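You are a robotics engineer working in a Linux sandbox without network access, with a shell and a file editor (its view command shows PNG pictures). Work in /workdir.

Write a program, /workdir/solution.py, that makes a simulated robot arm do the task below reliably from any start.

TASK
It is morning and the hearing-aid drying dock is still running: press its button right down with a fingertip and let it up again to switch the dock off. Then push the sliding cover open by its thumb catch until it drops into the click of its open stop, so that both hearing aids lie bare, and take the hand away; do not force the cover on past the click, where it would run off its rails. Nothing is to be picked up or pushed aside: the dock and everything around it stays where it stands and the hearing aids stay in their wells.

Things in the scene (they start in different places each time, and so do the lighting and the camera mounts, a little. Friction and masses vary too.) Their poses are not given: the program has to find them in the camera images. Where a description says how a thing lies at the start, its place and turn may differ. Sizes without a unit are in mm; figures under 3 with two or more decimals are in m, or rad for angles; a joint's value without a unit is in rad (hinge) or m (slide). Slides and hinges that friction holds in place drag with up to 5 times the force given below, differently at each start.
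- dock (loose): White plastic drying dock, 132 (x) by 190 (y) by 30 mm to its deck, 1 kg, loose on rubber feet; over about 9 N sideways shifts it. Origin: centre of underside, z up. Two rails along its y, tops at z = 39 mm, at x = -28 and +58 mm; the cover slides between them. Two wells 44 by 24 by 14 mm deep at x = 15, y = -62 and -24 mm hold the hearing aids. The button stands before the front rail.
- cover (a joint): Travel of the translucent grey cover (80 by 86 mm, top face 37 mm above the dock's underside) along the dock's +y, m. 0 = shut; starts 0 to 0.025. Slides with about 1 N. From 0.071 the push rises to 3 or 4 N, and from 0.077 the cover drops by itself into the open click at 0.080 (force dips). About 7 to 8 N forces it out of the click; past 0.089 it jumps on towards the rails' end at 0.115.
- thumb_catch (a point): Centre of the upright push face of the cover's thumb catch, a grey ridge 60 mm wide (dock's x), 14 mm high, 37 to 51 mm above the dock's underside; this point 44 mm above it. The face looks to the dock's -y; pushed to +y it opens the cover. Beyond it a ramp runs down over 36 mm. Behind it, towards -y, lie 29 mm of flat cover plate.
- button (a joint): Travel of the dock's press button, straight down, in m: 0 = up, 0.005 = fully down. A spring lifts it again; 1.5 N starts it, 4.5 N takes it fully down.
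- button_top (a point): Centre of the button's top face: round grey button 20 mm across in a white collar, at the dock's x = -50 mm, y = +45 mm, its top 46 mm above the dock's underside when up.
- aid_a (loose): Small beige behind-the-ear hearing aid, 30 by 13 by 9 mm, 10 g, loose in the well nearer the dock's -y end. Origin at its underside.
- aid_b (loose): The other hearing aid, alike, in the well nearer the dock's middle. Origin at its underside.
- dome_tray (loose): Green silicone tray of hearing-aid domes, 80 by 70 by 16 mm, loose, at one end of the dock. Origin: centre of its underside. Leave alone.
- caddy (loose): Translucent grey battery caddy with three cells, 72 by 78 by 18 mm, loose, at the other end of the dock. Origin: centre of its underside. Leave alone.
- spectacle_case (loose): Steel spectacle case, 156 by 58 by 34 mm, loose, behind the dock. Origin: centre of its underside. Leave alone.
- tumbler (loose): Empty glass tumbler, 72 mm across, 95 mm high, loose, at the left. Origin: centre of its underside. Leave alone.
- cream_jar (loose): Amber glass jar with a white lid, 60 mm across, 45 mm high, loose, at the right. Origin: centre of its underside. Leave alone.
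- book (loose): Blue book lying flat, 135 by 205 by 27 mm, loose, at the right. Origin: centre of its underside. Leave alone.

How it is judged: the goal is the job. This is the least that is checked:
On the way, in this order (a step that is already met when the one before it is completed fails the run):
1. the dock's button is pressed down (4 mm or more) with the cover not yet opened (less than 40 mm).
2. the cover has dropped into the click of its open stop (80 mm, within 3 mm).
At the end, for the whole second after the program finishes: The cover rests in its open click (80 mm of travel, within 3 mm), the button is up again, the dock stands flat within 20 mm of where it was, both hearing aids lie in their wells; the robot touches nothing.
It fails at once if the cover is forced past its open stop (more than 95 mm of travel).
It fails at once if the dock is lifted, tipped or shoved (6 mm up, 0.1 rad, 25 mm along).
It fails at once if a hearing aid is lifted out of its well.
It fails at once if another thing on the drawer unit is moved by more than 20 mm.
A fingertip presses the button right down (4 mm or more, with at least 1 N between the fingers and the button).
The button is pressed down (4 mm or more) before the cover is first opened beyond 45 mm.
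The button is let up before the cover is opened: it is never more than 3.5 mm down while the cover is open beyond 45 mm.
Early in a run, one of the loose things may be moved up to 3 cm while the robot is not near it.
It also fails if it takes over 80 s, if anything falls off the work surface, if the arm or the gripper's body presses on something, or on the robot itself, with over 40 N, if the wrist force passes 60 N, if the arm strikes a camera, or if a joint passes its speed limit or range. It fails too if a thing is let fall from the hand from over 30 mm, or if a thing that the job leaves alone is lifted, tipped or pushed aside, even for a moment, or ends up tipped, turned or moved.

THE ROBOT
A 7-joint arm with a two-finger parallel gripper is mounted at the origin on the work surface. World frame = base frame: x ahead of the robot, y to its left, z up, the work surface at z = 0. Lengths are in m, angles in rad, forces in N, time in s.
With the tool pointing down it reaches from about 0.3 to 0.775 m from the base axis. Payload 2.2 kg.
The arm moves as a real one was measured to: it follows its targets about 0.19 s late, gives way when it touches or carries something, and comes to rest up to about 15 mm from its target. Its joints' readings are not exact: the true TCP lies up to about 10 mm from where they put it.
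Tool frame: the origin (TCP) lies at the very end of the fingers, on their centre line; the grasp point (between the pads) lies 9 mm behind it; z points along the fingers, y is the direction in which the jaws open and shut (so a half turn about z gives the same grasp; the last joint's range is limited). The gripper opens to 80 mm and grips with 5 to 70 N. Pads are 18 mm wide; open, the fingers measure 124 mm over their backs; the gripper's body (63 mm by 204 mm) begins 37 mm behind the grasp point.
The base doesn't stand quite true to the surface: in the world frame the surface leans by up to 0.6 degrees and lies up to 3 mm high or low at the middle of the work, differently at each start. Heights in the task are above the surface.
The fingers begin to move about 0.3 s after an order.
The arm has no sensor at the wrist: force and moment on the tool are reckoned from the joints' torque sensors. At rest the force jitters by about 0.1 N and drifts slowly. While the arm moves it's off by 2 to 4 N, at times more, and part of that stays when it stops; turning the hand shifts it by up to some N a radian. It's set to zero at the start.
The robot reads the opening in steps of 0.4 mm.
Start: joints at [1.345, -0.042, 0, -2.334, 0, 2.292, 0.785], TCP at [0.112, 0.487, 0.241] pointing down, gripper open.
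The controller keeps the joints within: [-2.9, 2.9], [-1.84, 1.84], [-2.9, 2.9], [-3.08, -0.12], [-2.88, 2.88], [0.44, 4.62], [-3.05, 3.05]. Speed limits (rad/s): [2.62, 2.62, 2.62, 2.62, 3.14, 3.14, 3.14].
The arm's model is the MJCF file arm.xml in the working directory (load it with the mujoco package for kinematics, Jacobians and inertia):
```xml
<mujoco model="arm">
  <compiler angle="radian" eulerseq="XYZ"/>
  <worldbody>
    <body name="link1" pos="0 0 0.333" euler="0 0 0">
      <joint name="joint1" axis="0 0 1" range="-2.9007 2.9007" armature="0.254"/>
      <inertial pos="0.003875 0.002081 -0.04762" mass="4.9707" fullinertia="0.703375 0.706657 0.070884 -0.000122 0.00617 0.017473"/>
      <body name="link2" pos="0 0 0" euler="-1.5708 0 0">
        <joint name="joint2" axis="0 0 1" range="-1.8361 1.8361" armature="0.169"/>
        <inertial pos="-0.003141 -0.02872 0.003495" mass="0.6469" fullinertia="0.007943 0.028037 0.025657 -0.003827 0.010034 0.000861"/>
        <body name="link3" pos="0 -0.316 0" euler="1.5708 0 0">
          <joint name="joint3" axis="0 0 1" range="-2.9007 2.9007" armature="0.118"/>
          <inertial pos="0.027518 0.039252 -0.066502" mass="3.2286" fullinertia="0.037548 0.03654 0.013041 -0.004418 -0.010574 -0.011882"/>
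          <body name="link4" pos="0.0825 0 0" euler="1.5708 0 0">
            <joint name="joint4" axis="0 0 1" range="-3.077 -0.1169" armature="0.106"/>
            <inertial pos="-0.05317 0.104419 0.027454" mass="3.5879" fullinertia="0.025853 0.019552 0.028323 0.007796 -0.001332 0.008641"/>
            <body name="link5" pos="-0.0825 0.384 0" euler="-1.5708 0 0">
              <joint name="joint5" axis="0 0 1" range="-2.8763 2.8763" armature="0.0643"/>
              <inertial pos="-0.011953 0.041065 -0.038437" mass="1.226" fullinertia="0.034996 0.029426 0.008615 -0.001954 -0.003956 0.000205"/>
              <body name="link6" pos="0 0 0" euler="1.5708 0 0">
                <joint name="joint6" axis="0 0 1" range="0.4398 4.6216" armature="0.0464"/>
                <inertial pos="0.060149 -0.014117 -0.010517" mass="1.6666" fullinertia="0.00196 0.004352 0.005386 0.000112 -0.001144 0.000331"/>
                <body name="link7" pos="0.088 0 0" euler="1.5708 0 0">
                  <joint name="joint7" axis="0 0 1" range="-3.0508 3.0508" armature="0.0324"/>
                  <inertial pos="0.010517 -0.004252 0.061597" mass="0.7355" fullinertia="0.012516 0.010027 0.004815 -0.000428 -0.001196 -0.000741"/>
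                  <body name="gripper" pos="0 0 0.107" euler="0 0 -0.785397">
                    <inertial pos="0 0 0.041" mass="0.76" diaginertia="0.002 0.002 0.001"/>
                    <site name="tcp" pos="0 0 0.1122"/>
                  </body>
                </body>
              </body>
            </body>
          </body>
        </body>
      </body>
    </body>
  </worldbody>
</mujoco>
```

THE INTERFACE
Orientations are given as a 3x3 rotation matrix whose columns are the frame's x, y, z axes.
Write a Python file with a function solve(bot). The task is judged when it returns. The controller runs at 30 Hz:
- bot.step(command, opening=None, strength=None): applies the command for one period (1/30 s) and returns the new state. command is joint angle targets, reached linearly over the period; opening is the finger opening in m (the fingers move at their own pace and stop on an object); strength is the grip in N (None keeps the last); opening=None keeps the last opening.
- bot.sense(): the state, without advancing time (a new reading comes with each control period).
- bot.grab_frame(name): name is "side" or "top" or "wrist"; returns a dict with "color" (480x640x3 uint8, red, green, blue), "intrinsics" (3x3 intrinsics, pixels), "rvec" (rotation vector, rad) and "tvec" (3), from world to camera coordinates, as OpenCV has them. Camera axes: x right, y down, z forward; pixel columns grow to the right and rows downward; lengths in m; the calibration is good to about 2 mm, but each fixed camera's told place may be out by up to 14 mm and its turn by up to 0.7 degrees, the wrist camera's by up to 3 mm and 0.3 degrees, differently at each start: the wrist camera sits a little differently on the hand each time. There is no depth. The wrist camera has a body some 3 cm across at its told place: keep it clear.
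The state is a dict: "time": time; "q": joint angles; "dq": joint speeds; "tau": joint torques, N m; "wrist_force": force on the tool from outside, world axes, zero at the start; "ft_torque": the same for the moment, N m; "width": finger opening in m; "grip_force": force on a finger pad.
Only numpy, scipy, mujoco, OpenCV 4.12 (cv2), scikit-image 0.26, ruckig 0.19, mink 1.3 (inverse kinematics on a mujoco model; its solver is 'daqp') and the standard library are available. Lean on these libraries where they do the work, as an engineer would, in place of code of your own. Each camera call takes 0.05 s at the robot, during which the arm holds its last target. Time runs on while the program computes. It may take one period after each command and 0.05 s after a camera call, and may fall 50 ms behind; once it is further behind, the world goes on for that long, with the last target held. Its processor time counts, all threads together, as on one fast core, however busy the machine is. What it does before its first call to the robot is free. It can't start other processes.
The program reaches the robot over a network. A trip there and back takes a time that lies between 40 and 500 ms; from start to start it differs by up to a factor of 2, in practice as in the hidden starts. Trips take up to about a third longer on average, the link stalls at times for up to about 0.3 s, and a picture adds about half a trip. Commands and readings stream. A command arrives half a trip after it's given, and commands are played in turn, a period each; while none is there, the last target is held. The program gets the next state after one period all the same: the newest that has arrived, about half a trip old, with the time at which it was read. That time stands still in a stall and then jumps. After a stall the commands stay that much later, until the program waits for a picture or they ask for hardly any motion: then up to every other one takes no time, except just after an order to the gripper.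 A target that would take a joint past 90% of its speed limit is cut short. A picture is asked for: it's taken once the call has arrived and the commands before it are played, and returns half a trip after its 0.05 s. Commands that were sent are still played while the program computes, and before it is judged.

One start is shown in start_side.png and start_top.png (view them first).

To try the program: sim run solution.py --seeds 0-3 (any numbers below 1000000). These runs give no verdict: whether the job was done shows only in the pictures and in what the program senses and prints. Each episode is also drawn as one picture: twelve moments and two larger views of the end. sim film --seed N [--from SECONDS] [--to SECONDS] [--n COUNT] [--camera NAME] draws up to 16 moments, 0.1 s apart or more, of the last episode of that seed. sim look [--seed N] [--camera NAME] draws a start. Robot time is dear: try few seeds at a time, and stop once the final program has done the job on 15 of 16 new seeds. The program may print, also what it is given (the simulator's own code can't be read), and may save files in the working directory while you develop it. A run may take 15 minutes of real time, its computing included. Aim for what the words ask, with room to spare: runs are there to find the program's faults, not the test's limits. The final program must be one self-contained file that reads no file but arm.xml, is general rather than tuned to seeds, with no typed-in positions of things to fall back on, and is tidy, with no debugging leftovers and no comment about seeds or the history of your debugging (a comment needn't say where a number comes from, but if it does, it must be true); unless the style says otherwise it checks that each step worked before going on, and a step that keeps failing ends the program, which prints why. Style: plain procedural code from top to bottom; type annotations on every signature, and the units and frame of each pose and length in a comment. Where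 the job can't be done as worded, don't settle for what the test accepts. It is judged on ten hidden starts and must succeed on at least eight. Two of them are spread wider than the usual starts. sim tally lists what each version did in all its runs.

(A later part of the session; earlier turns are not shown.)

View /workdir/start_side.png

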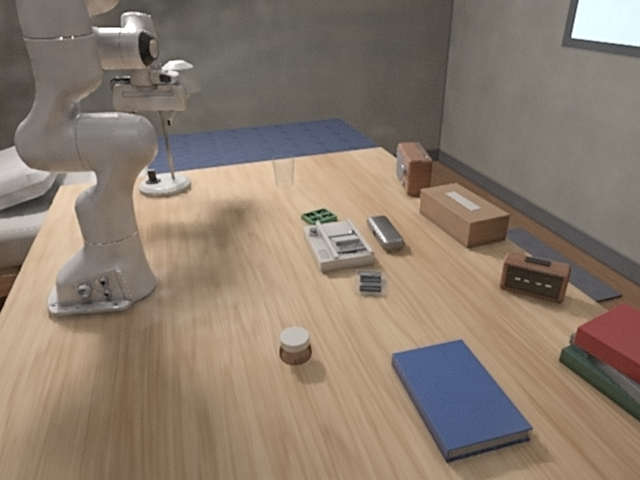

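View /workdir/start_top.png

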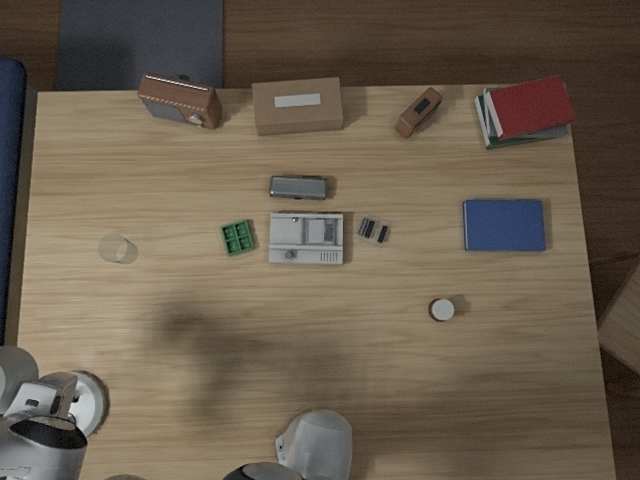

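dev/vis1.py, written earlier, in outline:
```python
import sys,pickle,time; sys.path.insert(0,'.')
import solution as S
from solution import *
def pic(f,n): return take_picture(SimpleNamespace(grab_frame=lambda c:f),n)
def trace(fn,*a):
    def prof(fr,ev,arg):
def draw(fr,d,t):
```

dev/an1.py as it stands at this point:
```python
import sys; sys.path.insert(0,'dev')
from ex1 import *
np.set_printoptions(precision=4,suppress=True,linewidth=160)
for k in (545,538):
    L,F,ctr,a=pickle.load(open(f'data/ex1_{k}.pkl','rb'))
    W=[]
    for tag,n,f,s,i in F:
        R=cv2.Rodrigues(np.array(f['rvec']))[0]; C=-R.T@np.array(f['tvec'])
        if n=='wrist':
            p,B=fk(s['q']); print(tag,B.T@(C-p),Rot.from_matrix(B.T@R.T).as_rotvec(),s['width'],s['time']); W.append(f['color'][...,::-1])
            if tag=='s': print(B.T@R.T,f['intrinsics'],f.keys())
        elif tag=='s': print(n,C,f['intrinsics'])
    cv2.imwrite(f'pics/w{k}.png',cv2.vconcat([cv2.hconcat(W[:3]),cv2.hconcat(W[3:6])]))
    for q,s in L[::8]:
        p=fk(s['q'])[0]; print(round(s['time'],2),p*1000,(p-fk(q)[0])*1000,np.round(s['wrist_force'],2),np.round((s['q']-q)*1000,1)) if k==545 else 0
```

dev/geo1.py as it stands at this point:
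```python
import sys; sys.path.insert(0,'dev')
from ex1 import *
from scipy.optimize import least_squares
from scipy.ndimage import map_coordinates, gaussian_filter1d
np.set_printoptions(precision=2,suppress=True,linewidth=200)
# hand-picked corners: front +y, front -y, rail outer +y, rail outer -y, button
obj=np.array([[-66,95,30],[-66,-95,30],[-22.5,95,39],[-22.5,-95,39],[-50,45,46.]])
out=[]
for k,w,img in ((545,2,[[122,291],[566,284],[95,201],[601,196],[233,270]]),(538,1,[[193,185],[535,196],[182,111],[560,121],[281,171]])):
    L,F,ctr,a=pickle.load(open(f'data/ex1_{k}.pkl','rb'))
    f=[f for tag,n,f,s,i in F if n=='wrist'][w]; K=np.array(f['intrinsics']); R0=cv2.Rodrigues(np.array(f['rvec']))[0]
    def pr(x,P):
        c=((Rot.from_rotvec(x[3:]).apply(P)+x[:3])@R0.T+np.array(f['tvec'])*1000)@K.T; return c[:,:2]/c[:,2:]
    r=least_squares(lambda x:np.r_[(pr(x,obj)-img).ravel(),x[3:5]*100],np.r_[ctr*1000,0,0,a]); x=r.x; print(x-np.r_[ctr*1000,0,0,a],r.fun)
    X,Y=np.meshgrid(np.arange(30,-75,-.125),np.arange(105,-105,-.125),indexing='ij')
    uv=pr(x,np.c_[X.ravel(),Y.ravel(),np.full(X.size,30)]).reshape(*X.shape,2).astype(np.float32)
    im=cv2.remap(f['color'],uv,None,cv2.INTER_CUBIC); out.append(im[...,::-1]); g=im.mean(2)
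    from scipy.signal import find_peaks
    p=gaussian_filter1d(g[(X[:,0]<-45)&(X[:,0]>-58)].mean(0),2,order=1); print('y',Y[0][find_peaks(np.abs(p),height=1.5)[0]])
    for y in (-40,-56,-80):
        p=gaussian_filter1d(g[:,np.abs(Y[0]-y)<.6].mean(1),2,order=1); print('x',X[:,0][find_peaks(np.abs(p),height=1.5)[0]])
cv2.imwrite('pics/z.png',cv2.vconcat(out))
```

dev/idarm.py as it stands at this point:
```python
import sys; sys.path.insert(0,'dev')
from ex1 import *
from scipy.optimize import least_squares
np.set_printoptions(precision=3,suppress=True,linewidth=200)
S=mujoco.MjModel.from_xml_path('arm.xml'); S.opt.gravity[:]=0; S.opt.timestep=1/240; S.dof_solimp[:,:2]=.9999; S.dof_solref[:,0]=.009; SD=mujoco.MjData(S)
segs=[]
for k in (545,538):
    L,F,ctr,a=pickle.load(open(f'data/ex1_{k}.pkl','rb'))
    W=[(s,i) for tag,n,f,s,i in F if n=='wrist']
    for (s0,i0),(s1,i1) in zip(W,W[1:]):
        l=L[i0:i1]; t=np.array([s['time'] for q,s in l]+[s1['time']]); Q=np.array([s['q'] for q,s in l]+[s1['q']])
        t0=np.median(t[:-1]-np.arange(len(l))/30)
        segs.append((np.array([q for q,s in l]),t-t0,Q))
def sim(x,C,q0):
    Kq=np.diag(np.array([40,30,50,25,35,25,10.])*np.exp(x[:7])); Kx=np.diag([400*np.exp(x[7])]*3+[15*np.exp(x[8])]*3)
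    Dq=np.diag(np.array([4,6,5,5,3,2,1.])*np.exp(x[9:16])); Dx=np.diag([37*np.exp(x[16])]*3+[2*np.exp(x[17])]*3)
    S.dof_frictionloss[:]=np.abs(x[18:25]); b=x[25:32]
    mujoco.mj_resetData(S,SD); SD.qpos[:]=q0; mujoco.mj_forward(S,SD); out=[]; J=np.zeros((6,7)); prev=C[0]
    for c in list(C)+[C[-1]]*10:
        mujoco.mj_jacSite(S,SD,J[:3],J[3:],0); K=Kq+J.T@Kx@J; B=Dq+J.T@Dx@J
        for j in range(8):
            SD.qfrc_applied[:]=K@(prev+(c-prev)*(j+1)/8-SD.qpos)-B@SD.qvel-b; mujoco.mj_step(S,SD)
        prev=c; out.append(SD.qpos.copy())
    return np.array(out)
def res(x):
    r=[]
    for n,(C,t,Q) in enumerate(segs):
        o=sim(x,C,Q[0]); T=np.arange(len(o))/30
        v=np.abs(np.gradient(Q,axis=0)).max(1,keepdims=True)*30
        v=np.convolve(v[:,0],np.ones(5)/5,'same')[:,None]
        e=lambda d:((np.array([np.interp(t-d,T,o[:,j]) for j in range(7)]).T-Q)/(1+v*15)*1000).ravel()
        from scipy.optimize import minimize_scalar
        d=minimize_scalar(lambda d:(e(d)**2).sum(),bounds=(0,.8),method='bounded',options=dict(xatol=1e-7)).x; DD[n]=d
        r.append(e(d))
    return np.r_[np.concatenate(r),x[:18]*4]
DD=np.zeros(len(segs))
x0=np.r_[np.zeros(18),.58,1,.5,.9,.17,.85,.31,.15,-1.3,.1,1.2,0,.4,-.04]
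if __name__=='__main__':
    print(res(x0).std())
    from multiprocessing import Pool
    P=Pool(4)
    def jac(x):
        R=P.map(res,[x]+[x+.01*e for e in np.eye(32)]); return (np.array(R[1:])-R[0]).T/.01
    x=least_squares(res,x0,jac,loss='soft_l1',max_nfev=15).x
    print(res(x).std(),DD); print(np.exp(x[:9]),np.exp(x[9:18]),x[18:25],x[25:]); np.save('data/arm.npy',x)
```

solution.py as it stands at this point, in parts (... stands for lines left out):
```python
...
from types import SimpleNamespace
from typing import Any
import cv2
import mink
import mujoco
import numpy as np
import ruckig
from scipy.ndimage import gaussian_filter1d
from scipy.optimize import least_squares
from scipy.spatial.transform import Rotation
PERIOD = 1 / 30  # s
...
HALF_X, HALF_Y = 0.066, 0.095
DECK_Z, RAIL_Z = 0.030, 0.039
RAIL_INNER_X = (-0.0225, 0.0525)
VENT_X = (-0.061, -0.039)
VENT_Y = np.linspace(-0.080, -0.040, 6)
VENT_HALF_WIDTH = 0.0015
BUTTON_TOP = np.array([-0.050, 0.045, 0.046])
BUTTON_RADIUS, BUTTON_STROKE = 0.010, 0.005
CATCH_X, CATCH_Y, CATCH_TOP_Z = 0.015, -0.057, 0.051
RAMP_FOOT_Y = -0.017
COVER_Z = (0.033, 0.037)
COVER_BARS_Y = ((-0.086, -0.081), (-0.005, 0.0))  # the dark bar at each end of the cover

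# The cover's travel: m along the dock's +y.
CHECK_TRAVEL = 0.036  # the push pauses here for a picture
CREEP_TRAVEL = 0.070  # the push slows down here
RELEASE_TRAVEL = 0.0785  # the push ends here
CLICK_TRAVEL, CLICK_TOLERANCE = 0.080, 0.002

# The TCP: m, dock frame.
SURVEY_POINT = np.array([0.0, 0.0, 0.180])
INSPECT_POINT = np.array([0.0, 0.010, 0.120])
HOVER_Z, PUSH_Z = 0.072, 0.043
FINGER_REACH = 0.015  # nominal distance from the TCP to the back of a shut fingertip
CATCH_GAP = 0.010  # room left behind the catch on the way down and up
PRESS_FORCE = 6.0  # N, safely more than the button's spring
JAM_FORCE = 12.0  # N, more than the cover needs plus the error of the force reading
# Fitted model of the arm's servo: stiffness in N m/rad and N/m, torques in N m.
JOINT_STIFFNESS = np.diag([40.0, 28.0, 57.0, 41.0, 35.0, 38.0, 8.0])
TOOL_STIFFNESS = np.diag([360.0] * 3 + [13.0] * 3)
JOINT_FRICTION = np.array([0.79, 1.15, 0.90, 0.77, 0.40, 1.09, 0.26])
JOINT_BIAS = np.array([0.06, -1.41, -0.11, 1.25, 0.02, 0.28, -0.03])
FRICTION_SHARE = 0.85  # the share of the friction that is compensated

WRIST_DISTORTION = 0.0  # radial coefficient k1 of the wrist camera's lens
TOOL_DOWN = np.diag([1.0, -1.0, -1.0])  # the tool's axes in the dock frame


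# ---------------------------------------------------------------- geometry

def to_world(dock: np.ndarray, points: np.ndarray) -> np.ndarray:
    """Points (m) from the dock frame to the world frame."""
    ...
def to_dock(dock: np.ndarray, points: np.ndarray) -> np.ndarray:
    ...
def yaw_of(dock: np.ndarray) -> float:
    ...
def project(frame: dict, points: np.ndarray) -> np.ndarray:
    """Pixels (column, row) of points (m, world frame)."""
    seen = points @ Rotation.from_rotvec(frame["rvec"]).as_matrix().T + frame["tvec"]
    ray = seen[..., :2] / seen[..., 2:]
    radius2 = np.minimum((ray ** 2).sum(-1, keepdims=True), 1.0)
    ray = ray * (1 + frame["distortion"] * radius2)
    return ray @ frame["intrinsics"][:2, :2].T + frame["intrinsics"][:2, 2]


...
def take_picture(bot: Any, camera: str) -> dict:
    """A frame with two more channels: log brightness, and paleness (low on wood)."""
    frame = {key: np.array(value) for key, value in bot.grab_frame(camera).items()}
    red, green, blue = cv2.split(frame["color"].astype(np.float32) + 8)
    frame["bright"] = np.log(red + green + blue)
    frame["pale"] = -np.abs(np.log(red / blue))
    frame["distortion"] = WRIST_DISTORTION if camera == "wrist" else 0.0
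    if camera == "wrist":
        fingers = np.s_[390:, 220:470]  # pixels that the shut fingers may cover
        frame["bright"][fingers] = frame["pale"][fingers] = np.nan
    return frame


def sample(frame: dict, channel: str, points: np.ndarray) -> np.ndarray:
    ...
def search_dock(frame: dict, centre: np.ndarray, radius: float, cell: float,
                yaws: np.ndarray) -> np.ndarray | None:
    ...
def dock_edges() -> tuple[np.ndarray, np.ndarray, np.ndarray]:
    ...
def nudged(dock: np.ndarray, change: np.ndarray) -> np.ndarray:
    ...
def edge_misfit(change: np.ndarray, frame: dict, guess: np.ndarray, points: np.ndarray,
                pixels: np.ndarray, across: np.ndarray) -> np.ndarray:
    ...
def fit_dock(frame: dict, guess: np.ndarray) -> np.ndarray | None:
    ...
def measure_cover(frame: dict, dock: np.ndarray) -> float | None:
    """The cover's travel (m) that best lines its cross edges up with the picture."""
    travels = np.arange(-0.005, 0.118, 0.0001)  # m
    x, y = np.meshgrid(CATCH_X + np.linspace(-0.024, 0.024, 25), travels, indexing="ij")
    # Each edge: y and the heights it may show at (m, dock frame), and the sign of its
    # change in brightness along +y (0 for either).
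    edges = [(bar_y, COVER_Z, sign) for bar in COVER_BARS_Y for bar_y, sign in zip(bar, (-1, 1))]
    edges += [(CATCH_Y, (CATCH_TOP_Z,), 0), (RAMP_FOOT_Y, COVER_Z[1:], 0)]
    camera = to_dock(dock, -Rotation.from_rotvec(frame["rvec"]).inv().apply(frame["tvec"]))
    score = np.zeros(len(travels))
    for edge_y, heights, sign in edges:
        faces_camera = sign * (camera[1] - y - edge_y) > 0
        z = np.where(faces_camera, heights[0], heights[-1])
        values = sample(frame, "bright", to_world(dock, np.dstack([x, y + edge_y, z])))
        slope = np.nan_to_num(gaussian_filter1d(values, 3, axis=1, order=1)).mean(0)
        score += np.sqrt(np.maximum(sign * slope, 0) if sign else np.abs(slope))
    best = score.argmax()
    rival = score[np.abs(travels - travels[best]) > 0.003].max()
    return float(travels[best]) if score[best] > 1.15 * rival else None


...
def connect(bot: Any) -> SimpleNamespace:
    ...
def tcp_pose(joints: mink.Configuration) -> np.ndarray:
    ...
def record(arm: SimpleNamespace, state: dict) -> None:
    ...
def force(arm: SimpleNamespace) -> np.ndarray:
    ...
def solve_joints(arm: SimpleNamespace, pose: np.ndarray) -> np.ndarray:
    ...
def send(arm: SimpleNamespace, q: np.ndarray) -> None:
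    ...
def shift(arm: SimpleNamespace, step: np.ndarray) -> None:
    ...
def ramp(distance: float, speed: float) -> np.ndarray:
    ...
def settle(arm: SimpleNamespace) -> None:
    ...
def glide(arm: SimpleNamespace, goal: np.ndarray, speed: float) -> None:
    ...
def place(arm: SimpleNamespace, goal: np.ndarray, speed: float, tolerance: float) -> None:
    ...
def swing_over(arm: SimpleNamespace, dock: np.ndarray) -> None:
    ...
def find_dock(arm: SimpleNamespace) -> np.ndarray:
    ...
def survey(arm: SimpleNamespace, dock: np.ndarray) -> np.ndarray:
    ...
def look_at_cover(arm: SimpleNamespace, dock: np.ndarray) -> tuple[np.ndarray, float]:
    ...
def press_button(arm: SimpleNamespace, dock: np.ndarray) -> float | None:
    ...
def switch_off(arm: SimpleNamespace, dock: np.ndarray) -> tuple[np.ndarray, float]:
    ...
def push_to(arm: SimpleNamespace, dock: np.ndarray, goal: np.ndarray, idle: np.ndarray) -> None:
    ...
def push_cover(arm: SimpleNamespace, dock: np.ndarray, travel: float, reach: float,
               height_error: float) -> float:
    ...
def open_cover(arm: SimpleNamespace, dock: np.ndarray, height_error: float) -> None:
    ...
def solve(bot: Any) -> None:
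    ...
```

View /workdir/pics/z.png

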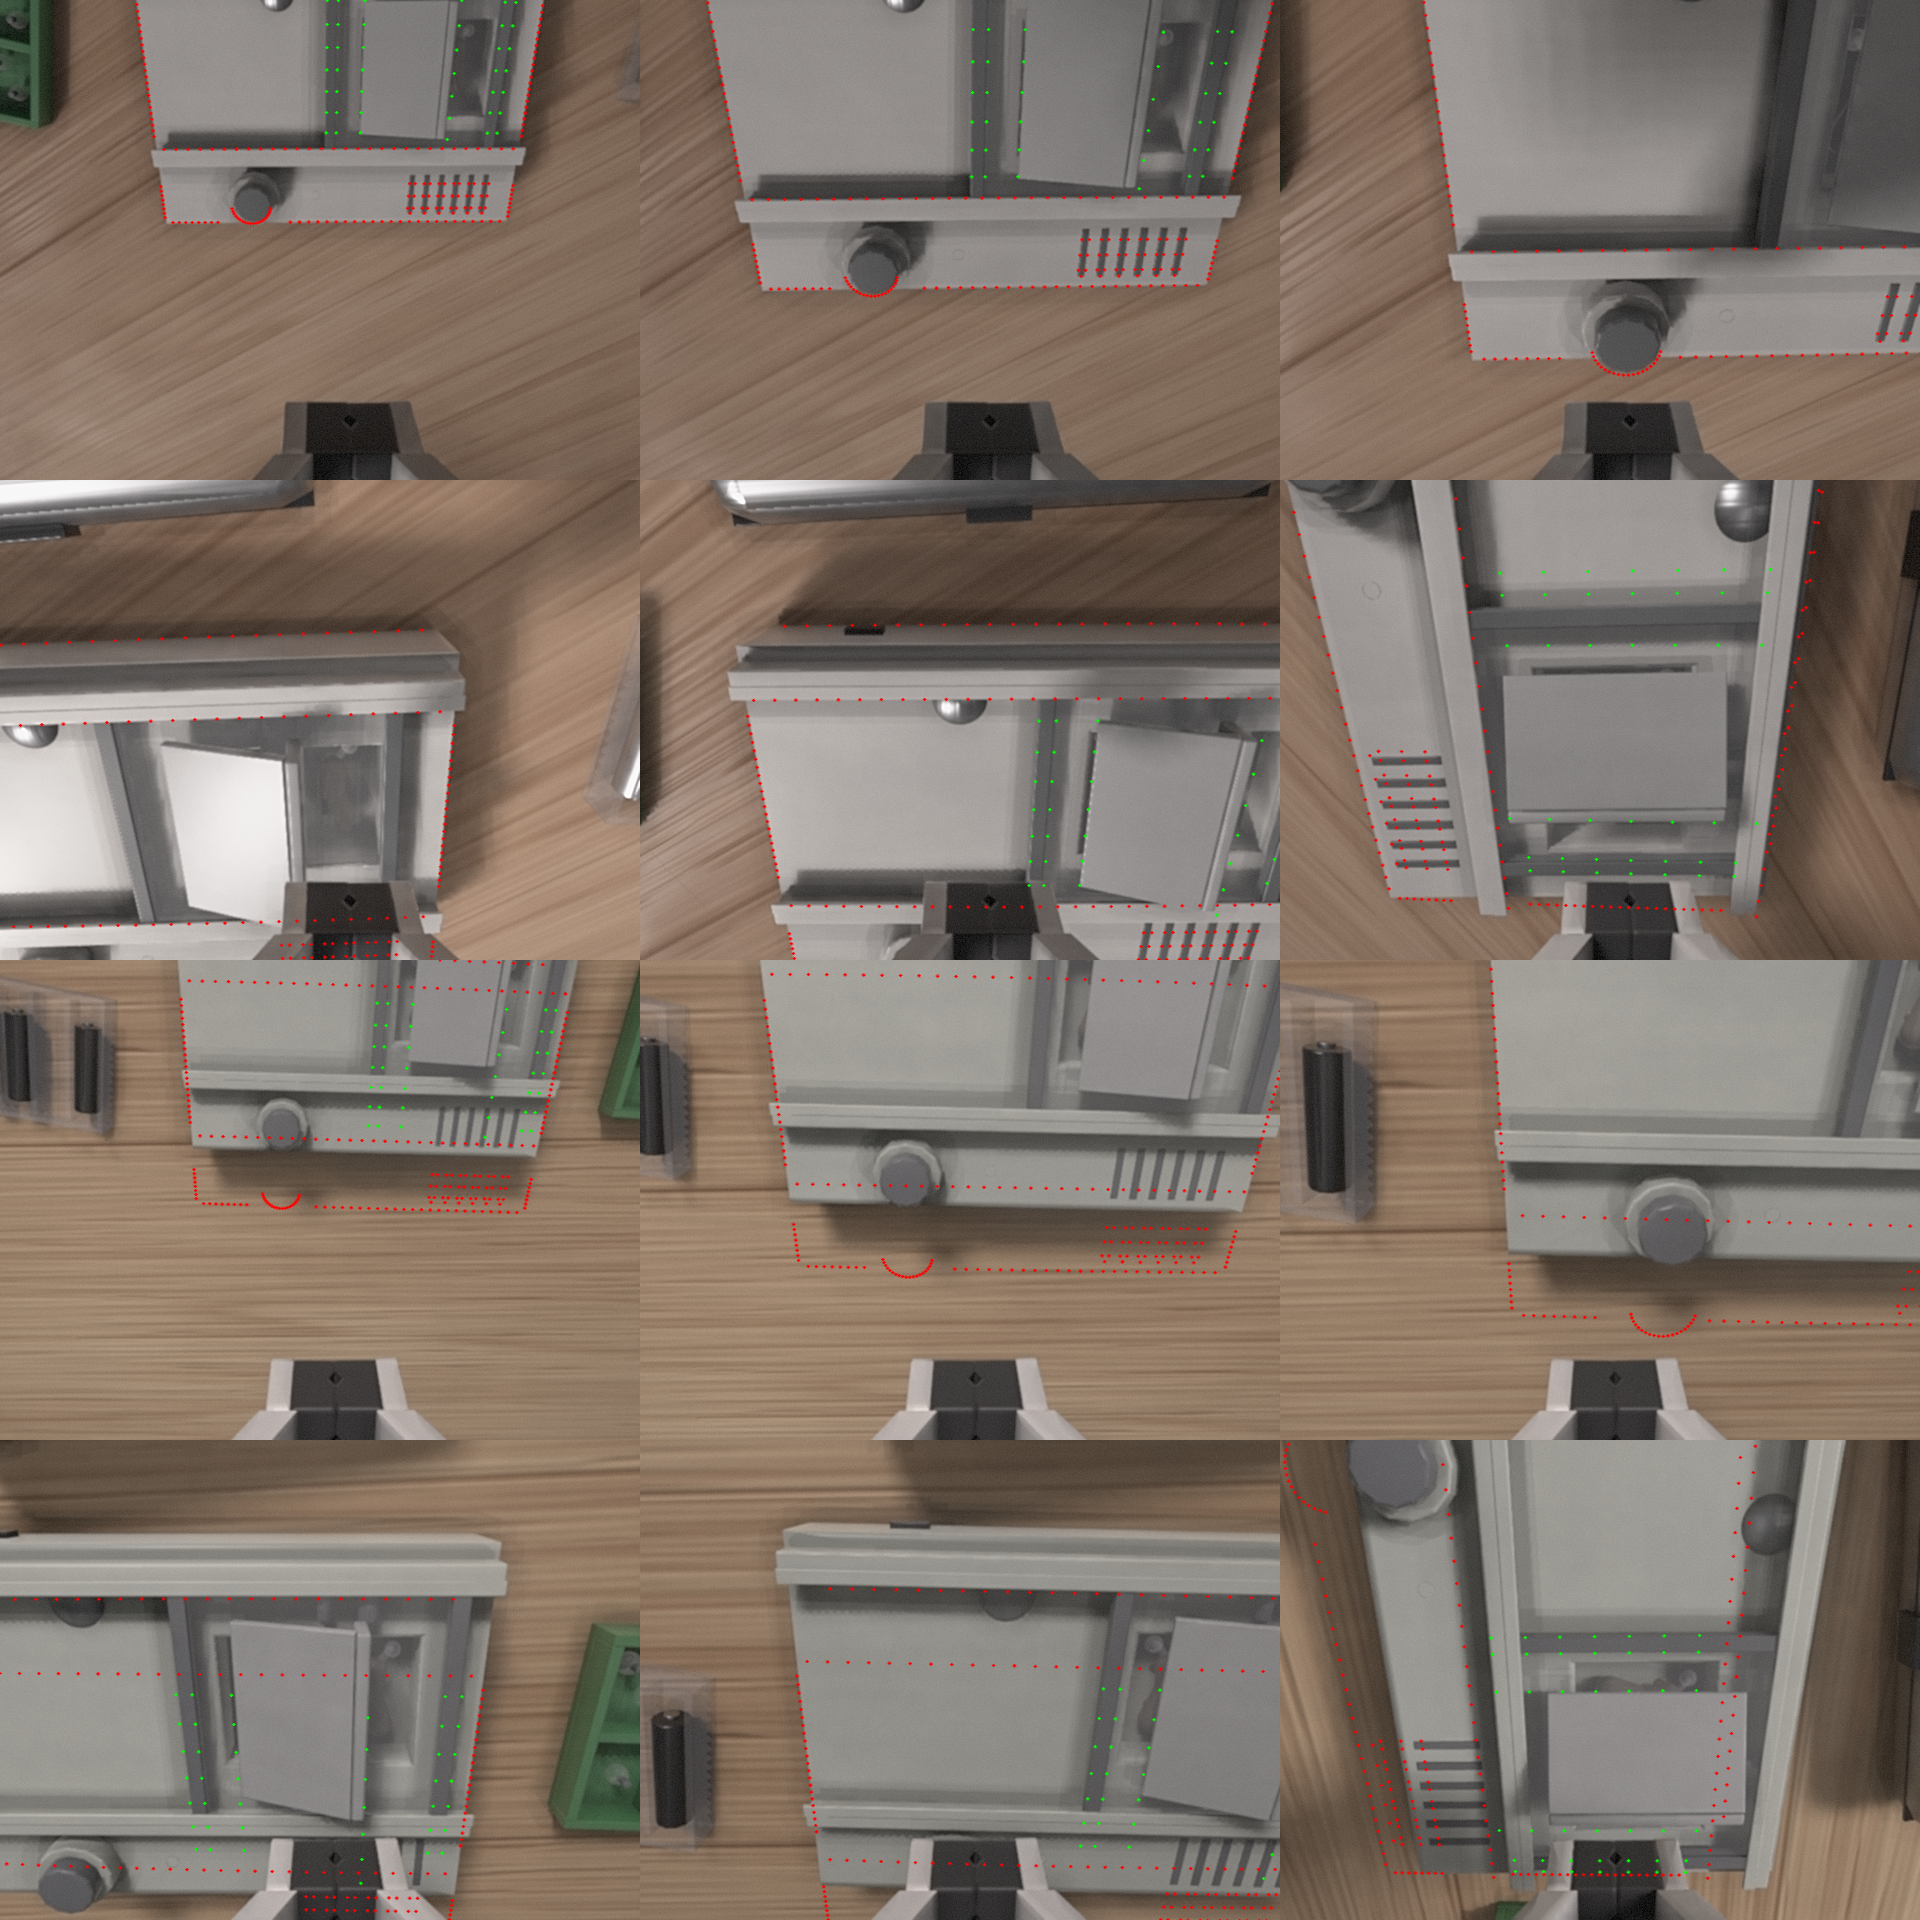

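```bash
cd /workdir; cat > dev/vis2.py <<'EOF'
import sys; sys.path.insert(0,'dev')
from vis1 import *
from scipy.signal import find_peaks
for k1 in (.04,.02,0):
    S.WRIST_DISTORTION=k1; I=[];c=0
    for k,p,yaw in ((545,[.540,.043,.009],-31),(538,[.552,.043,.005],-2.3)):
        L,F,ctr,a=pickle.load(open(f'data/ex1_{k}.pkl','rb'))
        d=nudged(np.eye(4),np.r_[p,0,0,np.radians(yaw)])
        W=[pic(f,n) for tag,n,f,s,i in F if n=='wrist'][1:6]
        for i,fr in enumerate(W):
            d,t,cc=rep(fr,d);c+=cc
            if k1==0:
                cam=to_dock(d,-Rotation.from_rotvec(fr["rvec"]).inv().apply(fr["tvec"]))
                x,y=np.meshgrid(np.linspace(.039,0,100),np.arange(-.1,.02,.0001),indexing='ij')
                v=sample(fr,'bright',to_world(d,np.dstack([x,y,x*0+.037])))
                s=np.nan_to_num(np.nanmean(gaussian_filter1d(v,2,axis=1,order=1),0)); pk=find_peaks(np.abs(s),height=.005,prominence=.004)[0]
                print('   cam',cam*1000,' '.join('%.1f(%d)'%(y[0,j]*1000,s[j]*1000) for j in pk))
                im=np.nan_to_num(np.exp(v)/3*1.3).clip(0,255).astype(np.uint8); im[:8,::50]=255; im[:15,::100]=255; I.append(im)
    print(k1,c)
cv2.imwrite('pics/z.png',cv2.resize(cv2.vconcat(I),None,fx=1.5,fy=1))
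EOF
python dev/vis2.py 2>/dev/null
```

View /workdir/pics/z.png

```text
 [539.65  43.33   7.97] [  0.17   0.39 -31.09] n 184 match 0.95 med 0.21 cover 7.3 score 0.55 ratio 1.48
 [538.96  44.3    7.34] [  0.44   0.49 -30.98] n 182 match 0.91 med 0.28 cover 6.6 score 0.66 ratio 1.69
 [539.39  44.95   6.8 ] [  0.45   0.49 -30.77] n 106 match 0.82 med 0.37 cover 73.2 score 0.37 ratio 1.01
 [536.62  42.86   5.89] [  0.02  -0.75 -30.82] n 69 match 0.97 med 0.29 cover 2.0 score 0.53 ratio 1.12
 [538.84  43.41   6.76] [  0.63  -0.9  -31.  ] n 124 match 0.87 med 0.40 cover 6.0 score 0.51 ratio 1.36
 [551.34  42.67   3.37] [ 0.38  1.26 -2.34] n 173 match 0.92 med 0.20 cover 0.1 score 0.52 ratio 1.29
 [550.98  43.54   3.25] [ 0.9   1.21 -2.42] n 156 match 0.88 med 0.24 cover 0.1 score 0.47 ratio 1.15
 [553.25  44.12   6.64] [ 0.35 -0.13 -2.29] n 80 match 0.75 med 0.32 cover 83.3 score 0.27 ratio 1.12
 [550.17  41.48   1.49] [-1.22 -0.22 -1.77] n 122 match 0.83 med 0.34 cover 0.7 score 0.60 ratio 1.44
 [551.81  43.3    3.07] [-0.39 -0.27 -2.05] n 149 match 0.90 med 0.32 cover -1.4 score 0.37 ratio 1.15
0.04 207.4360123566174
 [540.07  43.07   8.99] [  0.11   0.04 -31.09] n 184 match 0.94 med 0.20 cover 7.3 score 0.54 ratio 1.41
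 [539.44  43.99   8.43] [  0.32   0.08 -30.98] n 182 match 0.92 med 0.26 cover 6.7 score 0.69 ratio 1.88
 [539.75  44.51   7.89] [  0.25   0.21 -30.78] n 106 match 0.81 med 0.36 cover 93.8 score 0.37 ratio 1.02
 [537.01  42.89   6.85] [  0.1   -0.64 -30.89] n 69 match 0.97 med 0.20 cover 1.8 score 0.47 ratio 1.04
 [538.95  43.18   7.72] [  0.4   -0.72 -30.9 ] n 124 match 0.92 med 0.30 cover 6.3 score 0.54 ratio 1.45
 [551.95  42.61   4.56] [ 0.13  0.72 -2.31] n 173 match 0.94 med 0.20 cover 0.1 score 0.52 ratio 1.26
 [551.49  43.52   4.18] [ 0.48  0.79 -2.3 ] n 156 match 0.90 med 0.29 cover -0.2 score 0.46 ratio 1.13
 [553.37  44.08   6.96] [ 0.13 -0.07 -2.2 ] n 80 match 0.76 med 0.23 cover 82.8 score 0.24 ratio 1.02
 [550.44  41.69   2.37] [-0.8  -0.14 -1.95] n 123 match 0.85 med 0.31 cover 0.9 score 0.61 ratio 1.37
 [552.04  43.13   3.95] [-0.7  -0.18 -1.97] n 150 match 0.95 med 0.32 cover -1.3 score 0.37 ratio 1.15
0.02 183.89161301232485
 [540.49  42.81  10.06] [  0.08  -0.25 -31.1 ] n 184 match 0.93 med 0.34 cover 6.6 score 0.54 ratio 1.42
   cam [ 34.77  14.61 281.6 ] -93.3(-9) -91.9(75) -83.1(-20) -78.4(19) -73.8(-7) -72.2(30) -70.4(-18) -67.2(-9) -53.0(40) -49.4(-25) -48.3(24) -10.5(-26) -9.4(14) -3.7(-16) -1.2(-5) 2.9(6) 7.1(24) 11.1(5) 15.4(6)
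 [539.95  43.67   9.53] [  0.18  -0.32 -30.99] n 183 match 0.92 med 0.25 cover 6.8 score 0.69 ratio 2.05
   cam [ 36.91  15.24 210.95] -98.7(-5) -94.7(-5) -91.9(-6) -90.6(82) -81.7(-12) -79.4(-11) -78.5(13) -74.0(-5) -73.2(12) -71.7(30) -69.4(-12) -54.6(34) -52.1(5) -50.9(-41) -50.0(42) -10.4(-52) -9.4(36) -3.6(-23) 2.0(-11) 2.8(12) 7.2(29) 10.9(5) 13.0(12)
 [540.05  44.16   8.81] [ -0.01   0.12 -30.73] n 107 match 0.82 med 0.31 cover 93.8 score 0.37 ratio 1.00
   cam [ 34.63  54.03 163.09] -32.5(5) -12.2(-8) -11.0(-21) -8.4(16) -5.8(11) -2.3(-5) 1.2(-55) 6.7(-6) 7.9(-30) 8.8(18) 11.3(20)
 [537.28  42.91   7.75] [ -0.01  -0.48 -30.84] n 69 match 0.99 med 0.06 cover 8.4 score 0.46 ratio 1.03
   cam [106.72 -54.25 161.48] -97.3(-5) -93.7(-8) -92.7(103) -83.9(-31) -78.2(30) -73.9(34) -72.7(6) -71.9(-19) -49.8(12) -48.9(-18) -48.0(45) -45.3(20) -44.3(-63) -43.5(88) -9.1(-27) -6.5(-19) 3.0(-30) 3.9(62) 8.6(20) 12.5(6)
 [539.08  42.95   8.84] [  0.16  -0.54 -30.86] n 124 match 0.91 med 0.27 cover 6.5 score 0.56 ratio 1.57
   cam [100.72  29.81 168.21] -73.6(-16) -73.2(13) -70.7(32) -68.5(10) -67.2(-12) -59.9(-16) -58.5(45) -55.5(15) -54.4(-48) -53.5(34) -11.7(10) -10.6(-93) -8.6(39) -2.7(-22) 1.8(-14) 2.6(16) 6.5(30) 8.0(10) 13.0(8)
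 [552.58  42.52   5.83] [ 0.03  0.15 -2.31] n 174 match 0.94 med 0.25 cover 0.1 score 0.52 ratio 1.24
   cam [ 17.44  29.36 286.47] -93.2(-5) -91.5(32) -86.3(-17) -81.2(-8) -79.1(16) -72.7(5) -71.4(-10) -67.2(-6) -61.0(24) -57.5(-22) -56.4(26) -17.4(-24) -12.6(-7) -9.7(24) -6.9(-10) -4.0(5) 0.9(17) 5.6(5)
 [551.92  43.54   5.07] [ 0.07  0.51 -2.15] n 157 match 0.89 med 0.44 cover -0.4 score 0.46 ratio 1.11
   cam [ 17.14  28.3  215.78] -86.7(-19) -81.6(-16) -80.7(11) -79.0(13) -71.8(7) -70.8(-20) -69.1(-10) -63.3(19) -59.6(-32) -58.7(41) -17.6(-37) -16.5(6) -12.3(-6) -9.3(35) -5.2(-11) -4.2(7) 0.8(17) 6.1(8)
 [553.81  43.94   7.93] [-0.12 -0.27 -2.09] n 80 match 0.76 med 0.31 cover 82.5 score 0.24 ratio 1.03
   cam [ 13.64  68.55 164.27] -12.3(10) -10.2(-7) -6.8(11) -4.6(16) -3.4(-43) 1.7(-16) 4.3(25) 6.9(10) 8.6(9)
 [550.78  41.92   3.3 ] [-0.21 -0.17 -2.13] n 123 match 0.85 med 0.36 cover 1.0 score 0.64 ratio 1.31
   cam [ 82.55 -42.   174.71] -93.4(-7) -92.4(62) -90.6(-7) -87.4(-13) -85.5(7) -79.6(16) -73.7(9) -72.7(-16) -57.5(42) -53.5(-35) -52.7(40) -16.1(-68) -15.0(29) -12.9(-6) -11.5(33) -8.0(-17) -4.9(11) -4.1(-15) -3.4(32) 1.4(31) 5.9(7)
 [552.31  42.89   5.01] [-0.9  -0.14 -1.93] n 151 match 0.87 med 0.33 cover -0.9 score 0.37 ratio 1.13
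   cam [ 79.98  42.54 174.08] -18.5(-39) -13.4(5) -8.5(22) -5.7(-28) -0.6(-6) 0.6(22) 5.0(6)
0 195.47009979508698
```

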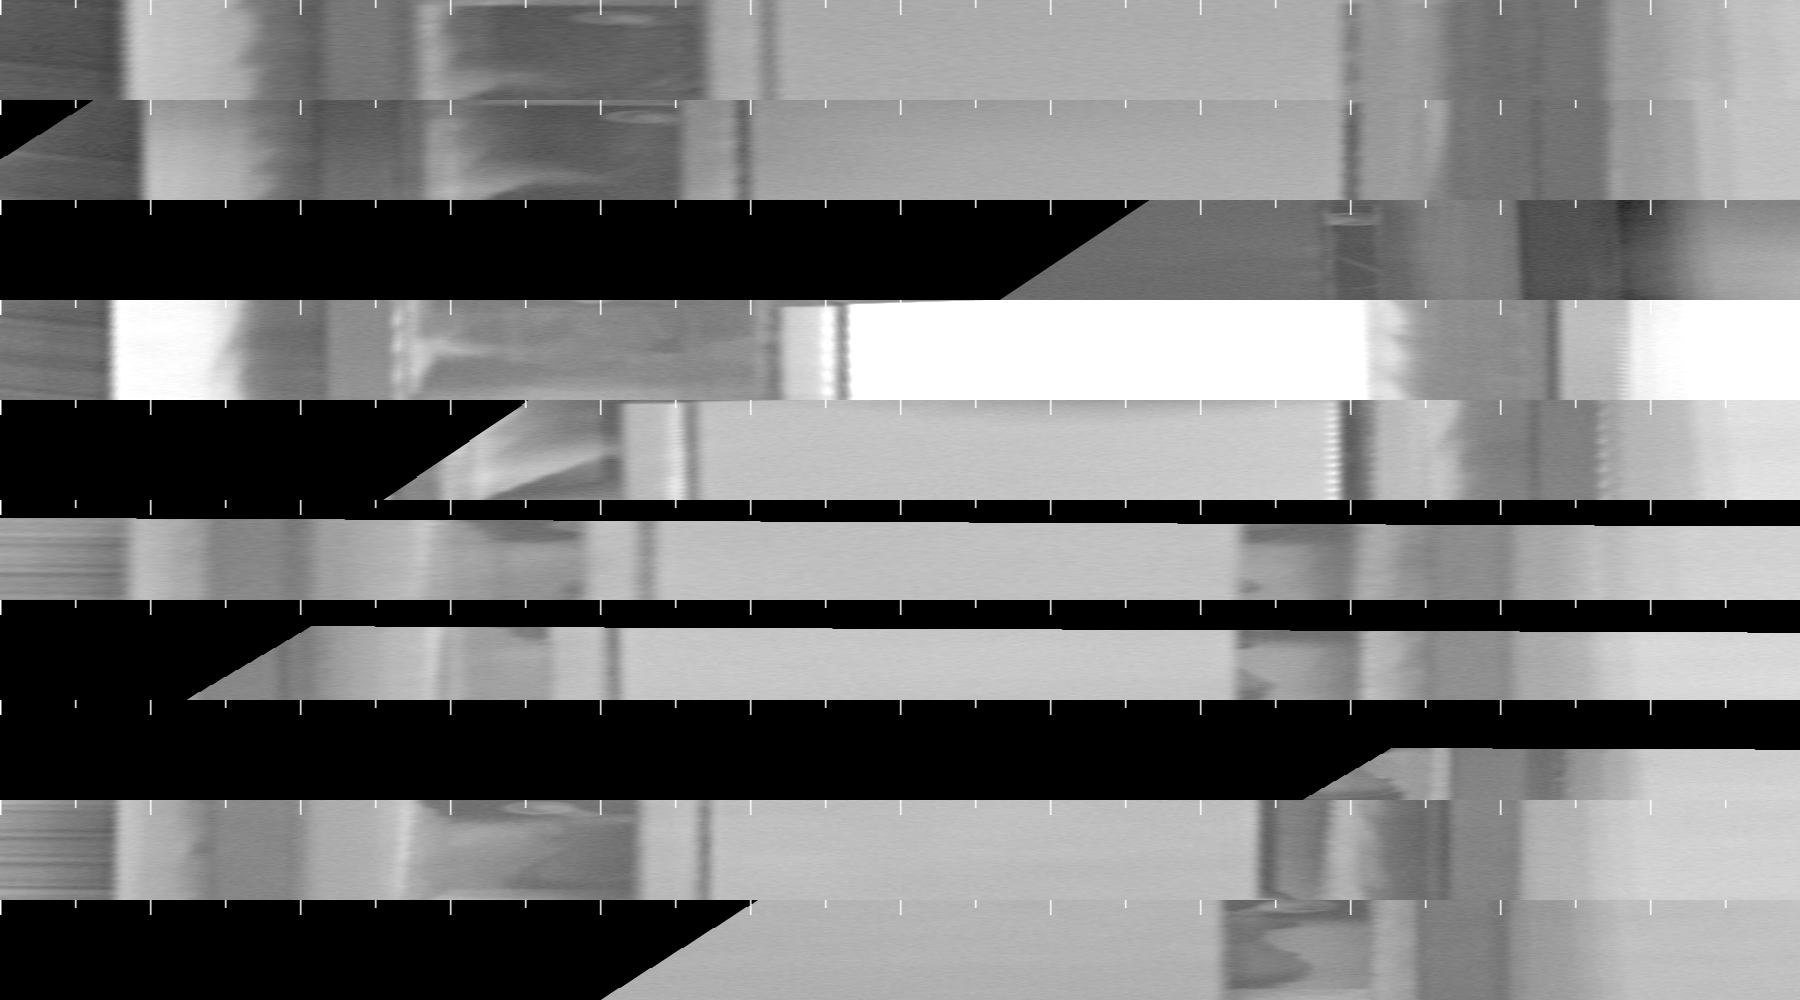

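```bash
cd /workdir; python - <<'EOF'
import re
s=open('solution.py').read()
s=s.replace('''CATCH_X, CATCH_Y, CATCH_TOP_Z = 0.015, -0.057, 0.051
RAMP_FOOT_Y = -0.017
COVER_Z = (0.033, 0.037)
COVER_BARS_Y = ((-0.086, -0.081), (-0.005, 0.0))  # the dark bar at each end of the cover
''','''CATCH_X, CATCH_Y = 0.015, -0.057
# Edges across the cover: y, z, and the usual sign of the change in brightness along +y.
COVER_EDGES = ((CATCH_Y, 0.051, 1),  # top of the catch's face
               (-0.0535, 0.051, -1), (-0.0527, 0.051, 1),  # groove between catch and ramp
               (-0.018, 0.039, -1),  # foot of the ramp
               (0.0, 0.038, 1))  # leading end
''')
a=s.index('    # Each edge: y and the heights'); b=s.index('    best = score.argmax()')
s=s[:a]+'''    score = np.zeros(len(travels))
    for edge_y, edge_z, sign in COVER_EDGES:
        points = to_world(dock, np.dstack([x, y + edge_y, np.full_like(x, edge_z)]))
        slope = gaussian_filter1d(sample(frame, "bright", points), 2, axis=1, order=1)
        slope = sign * np.nan_to_num(slope).mean(0)
        score += np.sqrt(np.maximum(slope, -0.1 * slope))
'''+s[b:]
s=s.replace('''    radius2 = np.minimum((ray ** 2).sum(-1, keepdims=True), 1.0)
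    ray = ray * (1 + frame["distortion"] * radius2)
''','').replace('''    frame["distortion"] = WRIST_DISTORTION if camera == "wrist" else 0.0
''','').replace('''WRIST_DISTORTION = 0.0  # radial coefficient k1 of the wrist camera's lens
''','').replace("CREEP_TRAVEL = 0.070  # the push slows down here\n","")
open('solution.py','w').write(s)
EOF
sed -i 's/(.04,.02,0)/(0,)/' dev/vis2.py; python dev/vis2.py 2>/dev/null | grep -v cam
cat > dev/fake.py <<'EOF'
import sys,time; sys.path[:0]=['dev','.']
import numpy as np, mujoco, solution as Z
from idarm import S,SD
np.set_printoptions(precision=1)
x=np.load('data/arm.npy')
class Bot:
    def __init__(s,dock,drag,delay,fs):
        s.dock=dock;s.drag=drag;s.c=.01;s.t=0;s.log=[]
        mujoco.mj_resetData(S,SD);SD.qpos[:]=[1.345,-.042,0,-2.334,0,2.292,.785];mujoco.mj_forward(S,SD);S.dof_frictionloss[:]=x[18:25]*fs
        s.prev=SD.qpos.copy();s.Q=[dict(time=0,q=s.prev,wrist_force=np.zeros(3),width=0)]*delay
    def sense(s): return s.Q[0]
    def step(s,c,**k):
        Kq=np.diag(np.array([40,30,50,25,35,25,10.])*np.exp(x[:7])); Kx=np.diag([400*np.exp(x[7])]*3+[15*np.exp(x[8])]*3)
        Dq=np.diag(np.array([4,6,5,5,3,2,1.])*np.exp(x[9:16])); Dx=np.diag([37*np.exp(x[16])]*3+[2*np.exp(x[17])]*3)
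        J=np.zeros((6,7));mujoco.mj_jacSite(S,SD,J[:3],J[3:],0); K=Kq+J.T@Kx@J; B=Dq+J.T@Dx@J
        for j in range(8):
            p=Z.to_dock(s.dock,SD.site_xpos[0]);F=np.zeros(3)
            if p[0]<-.03 and p[2]<.046: d=.046-p[2];F[2]=min(2e4*d,1.5+600*d)+2e4*max(0,d-.005)
            if p[0]>0 and p[2]<.051:
                for _ in range(20):
                    f=max(0,p[1]+.015+.057-s.c)*1e4; n=f-np.interp(s.c,[.071,.073,.077,.079,.081,.089,.09],[0,2.7,-1,-2,6,5,-2]); s.c+=np.sign(n)*max(0,abs(n)-s.drag)/5/240/20
                F[1]=-f
            F=s.dock[:3,:3]@F
            SD.qfrc_applied[:]=K@(s.prev+(c-s.prev)*(j+1)/8-SD.qpos)-B@SD.qvel-x[25:32]+J[:3].T@F; mujoco.mj_step(S,SD)
        s.prev=c;s.t+=1/30;s.log.append((s.t,p*1000,s.c*1000,F@s.dock[:3,:3]))
        s.Q=s.Q[1:]+[dict(time=s.t,q=SD.qpos.copy(),wrist_force=F+np.random.randn(3)*.5,width=0)];return s.Q[0]
for n,(p,yaw,drag,delay,fs) in enumerate([([.54,.04,0],-.5,1,13,1),([.62,-.1,0],1,5,16,1.2),([.42,.1,0],-1.2,1,8,.8)]):
    d=Z.nudged(np.eye(4),np.r_[p,0,0,yaw]);b=Bot(d,drag,delay,fs)
    Z.take_picture=lambda bot,c:[bot.step(bot.prev) for _ in range(14)];Z.search_dock=Z.fit_dock=lambda *a:d;Z.measure_cover=lambda *a:b.c
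    t0=time.process_time();Z.solve(b);print(b.t,max(l[2] for l in b.log),time.process_time()-t0)
    if n==0:
        for l in b.log[100::10]: print('%.1f'%l[0],l[1],'%.1f'%l[2],l[3])
EOF
python dev/fake.py
```

```text
 [540.49  42.81  10.06] [  0.08  -0.25 -31.1 ] n 184 match 0.93 med 0.34 cover 7.8 score 0.74 ratio 2.52
 [539.95  43.67   9.53] [  0.18  -0.32 -30.99] n 183 match 0.92 med 0.25 cover 7.9 score 0.88 ratio 1.89
 [540.05  44.16   8.81] [ -0.01   0.12 -30.73] n 107 match 0.82 med 0.31 cover 66.6 score 0.45 ratio 1.17
 [537.28  42.91   7.75] [ -0.01  -0.48 -30.84] n 69 match 0.99 med 0.06 cover 8.1 score 0.89 ratio 1.87
 [539.08  42.95   8.84] [  0.16  -0.54 -30.86] n 124 match 0.91 med 0.27 cover 8.1 score 0.98 ratio 2.29
 [552.58  42.52   5.83] [ 0.03  0.15 -2.31] n 174 match 0.94 med 0.25 cover 1.0 score 0.66 ratio 2.18
 [551.92  43.54   5.07] [ 0.07  0.51 -2.15] n 157 match 0.89 med 0.44 cover 0.8 score 0.71 ratio 2.26
 [553.81  43.94   7.93] [-0.12 -0.27 -2.09] n 80 match 0.76 med 0.31 cover 58.0 score 0.31 ratio 1.15
 [550.78  41.92   3.3 ] [-0.21 -0.17 -2.13] n 123 match 0.85 med 0.36 cover 1.2 score 0.95 ratio 2.19
 [552.31  42.89   5.01] [-0.9  -0.14 -1.93] n 151 match 0.87 med 0.33 cover 0.6 score 0.39 ratio 1.36
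0 195.47009979508698
button: firm stop at 9.5 N, -0.2 mm from the height seen
cover: starts at 10.0 mm
cover: sliding, at 38.2 mm, catch 14.9 mm ahead of the TCP
cover: rests at 79.8 mm; dock seen 0.0 mm from its place before the push
done: button pressed and let up, cover in its click, hand clear
36.46666666666716 80.16745052206359 0.9939445900000001
3.4 [  1.4  -3.2 180. ] 10.0 [0. 0. 0.]
3.7 [  1.4  -3.2 180. ] 10.0 [0. 0. 0.]
4.0 [  1.4  -3.2 180. ] 10.0 [0. 0. 0.]
4.4 [  1.4  -3.2 180. ] 10.0 [0. 0. 0.]
4.7 [  1.4  -3.2 180. ] 10.0 [0. 0. 0.]
5.0 [  1.4  -2.9 179.9] 10.0 [0. 0. 0.]
5.4 [ -6.1   4.8 167.9] 10.0 [0. 0. 0.]
5.7 [-21.5  18.4 135. ] 10.0 [0. 0. 0.]
6.0 [-37.1  32.2 101.4] 10.0 [0. 0. 0.]
6.4 [-49.2  42.6  75.5] 10.0 [0. 0. 0.]
6.7 [-51.   44.1  71.2] 10.0 [0. 0. 0.]
7.0 [-50.9  44.1  71.2] 10.0 [0. 0. 0.]
7.4 [-50.9  44.1  71.2] 10.0 [0. 0. 0.]
7.7 [-50.9  44.1  71.2] 10.0 [0. 0. 0.]
8.0 [-50.4  44.6  69.8] 10.0 [0. 0. 0.]
8.4 [-50.1  44.8  60.7] 10.0 [0. 0. 0.]
8.7 [-49.6  45.2  58.9] 10.0 [0. 0. 0.]
9.0 [-49.5  45.3  59. ] 10.0 [0. 0. 0.]
9.4 [-49.5  45.3  59. ] 10.0 [0. 0. 0.]
9.7 [-49.7  45.2  56.8] 10.0 [0. 0. 0.]
10.0 [-49.8  45.1  53.2] 10.0 [0. 0. 0.]
10.4 [-49.8  45.1  49.9] 10.0 [0. 0. 0.]
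10.7 [-49.8  45.1  46.6] 10.0 [0. 0. 0.]
11.0 [-48.9  45.8  45.8] 10.0 [0.  0.  1.6]
11.4 [-48.7  46.   43.9] 10.0 [0.  0.  2.7]
11.7 [-48.2  46.4  42.4] 10.0 [0.  0.  3.7]
12.0 [-47.6  46.9  40.9] 10.0 [0.  0.  5.9]
12.4 [-46.7  47.6  40.8] 10.0 [0.  0.  7.6]
12.7 [-46.2  48.1  40.8] 10.0 [0.  0.  7.6]
13.0 [-46.2  48.1  40.9] 10.0 [0.  0.  7.4]
13.4 [-46.1  48.2  40.8] 10.0 [0.  0.  7.7]
13.7 [-45.5  48.7  40.8] 10.0 [0.  0.  9.3]
14.0 [-45.1  49.   40.8] 10.0 [0.  0.  9.6]
14.4 [-45.1  49.   40.8] 10.0 [0.  0.  9.6]
14.7 [-45.1  49.   40.8] 10.0 [0.  0.  9.6]
15.0 [-45.6  48.6  41. ] 10.0 [0. 0. 5.]
15.4 [-47.3  47.1  47. ] 10.0 [0. 0. 0.]
15.7 [-48.5  46.1  54.9] 10.0 [0. 0. 0.]
16.0 [-48.9  45.8  57.7] 10.0 [0. 0. 0.]
16.4 [-48.7  45.9  63. ] 10.0 [0. 0. 0.]
16.7 [-48.6  46.1  71.7] 10.0 [0. 0. 0.]
17.0 [-47.6  42.   71.1] 10.0 [0. 0. 0.]
17.4 [-33.6  14.7  70.6] 10.0 [0. 0. 0.]
17.7 [-15.1 -22.5  70.9] 10.0 [0. 0. 0.]
18.0 [ -1.  -52.1  71.2] 10.0 [0. 0. 0.]
18.4 [  1.5 -57.9  71.3] 10.0 [0. 0. 0.]
18.7 [  1.5 -57.9  71.3] 10.0 [0. 0. 0.]
19.0 [  1.5 -57.9  71.3] 10.0 [0. 0. 0.]
19.4 [  1.5 -57.9  71.3] 10.0 [0. 0. 0.]
19.7 [  2.6 -59.   70.7] 10.0 [0. 0. 0.]
20.0 [ 10.6 -68.9  63.3] 10.0 [0. 0. 0.]
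20.4 [ 13.8 -72.   59.4] 10.0 [0. 0. 0.]
20.7 [ 14.1 -71.9  59.5] 10.0 [0. 0. 0.]
21.0 [ 14.1 -71.9  59.5] 10.0 [0. 0. 0.]
21.4 [ 14.2 -71.9  59.1] 10.0 [0. 0. 0.]
21.7 [ 14.  -72.   51.6] 10.0 [0. 0. 0.]
22.0 [ 14.2 -71.9  43.4] 10.0 [0. 0. 0.]
22.4 [ 14.6 -71.7  42.9] 10.0 [0. 0. 0.]
22.7 [ 14.7 -71.6  42.9] 10.0 [0. 0. 0.]
23.0 [ 15.3 -71.   43.3] 10.0 [0. 0. 0.]
23.4 [ 14.9 -61.8  43.5] 10.1 [ 0. -1.  0.]
23.7 [ 15.  -55.4  43. ] 16.5 [-0. -1.  0.]
24.0 [ 15.  -48.9  42.8] 23.0 [-0. -1.  0.]
24.4 [ 15.1 -44.7  42.6] 27.2 [-0. -1.  0.]
24.7 [ 15.2 -42.4  42.5] 29.5 [-0. -1.  0.]
25.0 [ 15.2 -41.2  42.5] 30.7 [-0. -1.  0.]
25.4 [ 15.2 -39.8  42.6] 32.1 [-0. -1.  0.]
25.7 [ 15.1 -38.5  42.6] 33.4 [ 0. -1.  0.]
26.0 [ 15.1 -37.1  42.7] 34.8 [ 0. -1.  0.]
26.4 [ 15.1 -35.8  42.7] 36.1 [-0. -1.  0.]
26.7 [ 15.  -34.5  42.7] 37.4 [-0. -1.  0.]
27.0 [ 15.  -33.7  42.7] 38.2 [-0. -1.  0.]
27.4 [ 15.  -33.7  42.7] 38.2 [-0. -1.  0.]
27.7 [ 15.  -33.7  42.7] 38.2 [-0. -1.  0.]
28.0 [ 15.1 -33.2  42.7] 38.7 [ 0. -1.  0.]
28.4 [ 15.  -25.6  43.2] 46.3 [-0. -1.  0.]
28.7 [ 14.8 -17.   43.1] 54.9 [ 0. -1.  0.]
29.0 [14.8 -9.1 43. ] 62.8 [-0. -1.  0.]
29.4 [14.9 -3.5 42.7] 68.4 [ 0. -1.  0.]
29.7 [15.  -0.4 42.5] 71.4 [-0.  -1.5  0. ]
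30.0 [15.3 -0.2 42.2] 71.6 [ 0.  -1.9  0. ]
30.4 [15.5  0.3 42.1] 72.0 [ 0.  -2.4  0. ]
30.7 [15.5  0.7 42.1] 72.4 [-0.  -2.9  0. ]
31.0 [15.5  1.1 42.1] 72.7 [-0.  -3.4  0. ]
31.4 [15.5  1.6 42.1] 73.2 [-0.  -3.5  0. ]
31.7 [15.3  6.2 43. ] 79.2 [0. 0. 0.]
32.0 [14.2  8.4 42.8] 80.2 [-0.  -2.3  0. ]
32.4 [14.3  8.4 42.8] 80.2 [ 0.  -2.4  0. ]
32.7 [14.9  6.3 42.8] 79.8 [0. 0. 0.]
33.0 [15.9 -1.1 43.5] 79.8 [0. 0. 0.]
33.4 [16.  -2.  44.6] 79.8 [0. 0. 0.]
33.7 [16.7 -1.6 55.8] 79.8 [0. 0. 0.]
34.0 [16.8 -1.5 70.9] 79.8 [0. 0. 0.]
34.4 [15.8 -2.  72.3] 79.8 [0. 0. 0.]
34.7 [10.9  3.8 89.6] 79.8 [0. 0. 0.]
35.0 [  3.1  11.1 116.9] 79.8 [0. 0. 0.]
35.4 [  0.7  10.9 120.5] 79.8 [0. 0. 0.]
35.7 [  0.4  10.8 120.3] 79.8 [0. 0. 0.]
36.0 [  0.4  10.8 120.3] 79.8 [0. 0. 0.]
36.4 [  0.4  10.8 120.3] 79.8 [0. 0. 0.]
button: firm stop at 9.6 N, -0.2 mm from the height seen
cover: starts at 10.0 mm
cover: sliding, at 38.1 mm, catch 14.5 mm ahead of the TCP
cover: rests at 79.8 mm; dock seen 0.0 mm from its place before the push
done: button pressed and let up, cover in its click, hand clear
37.66666666666709 79.79755850013744 0.98346256
button: firm stop at 9.9 N, -0.3 mm from the height seen
cover: starts at 10.0 mm
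cover: sliding, at 37.4 mm, catch 14.9 mm ahead of the TCP
cover: rests at 79.8 mm; dock seen 0.0 mm from its place before the push
done: button pressed and let up, cover in its click, hand clear
35.73333333333387 79.78353800774869 1.031110919
```

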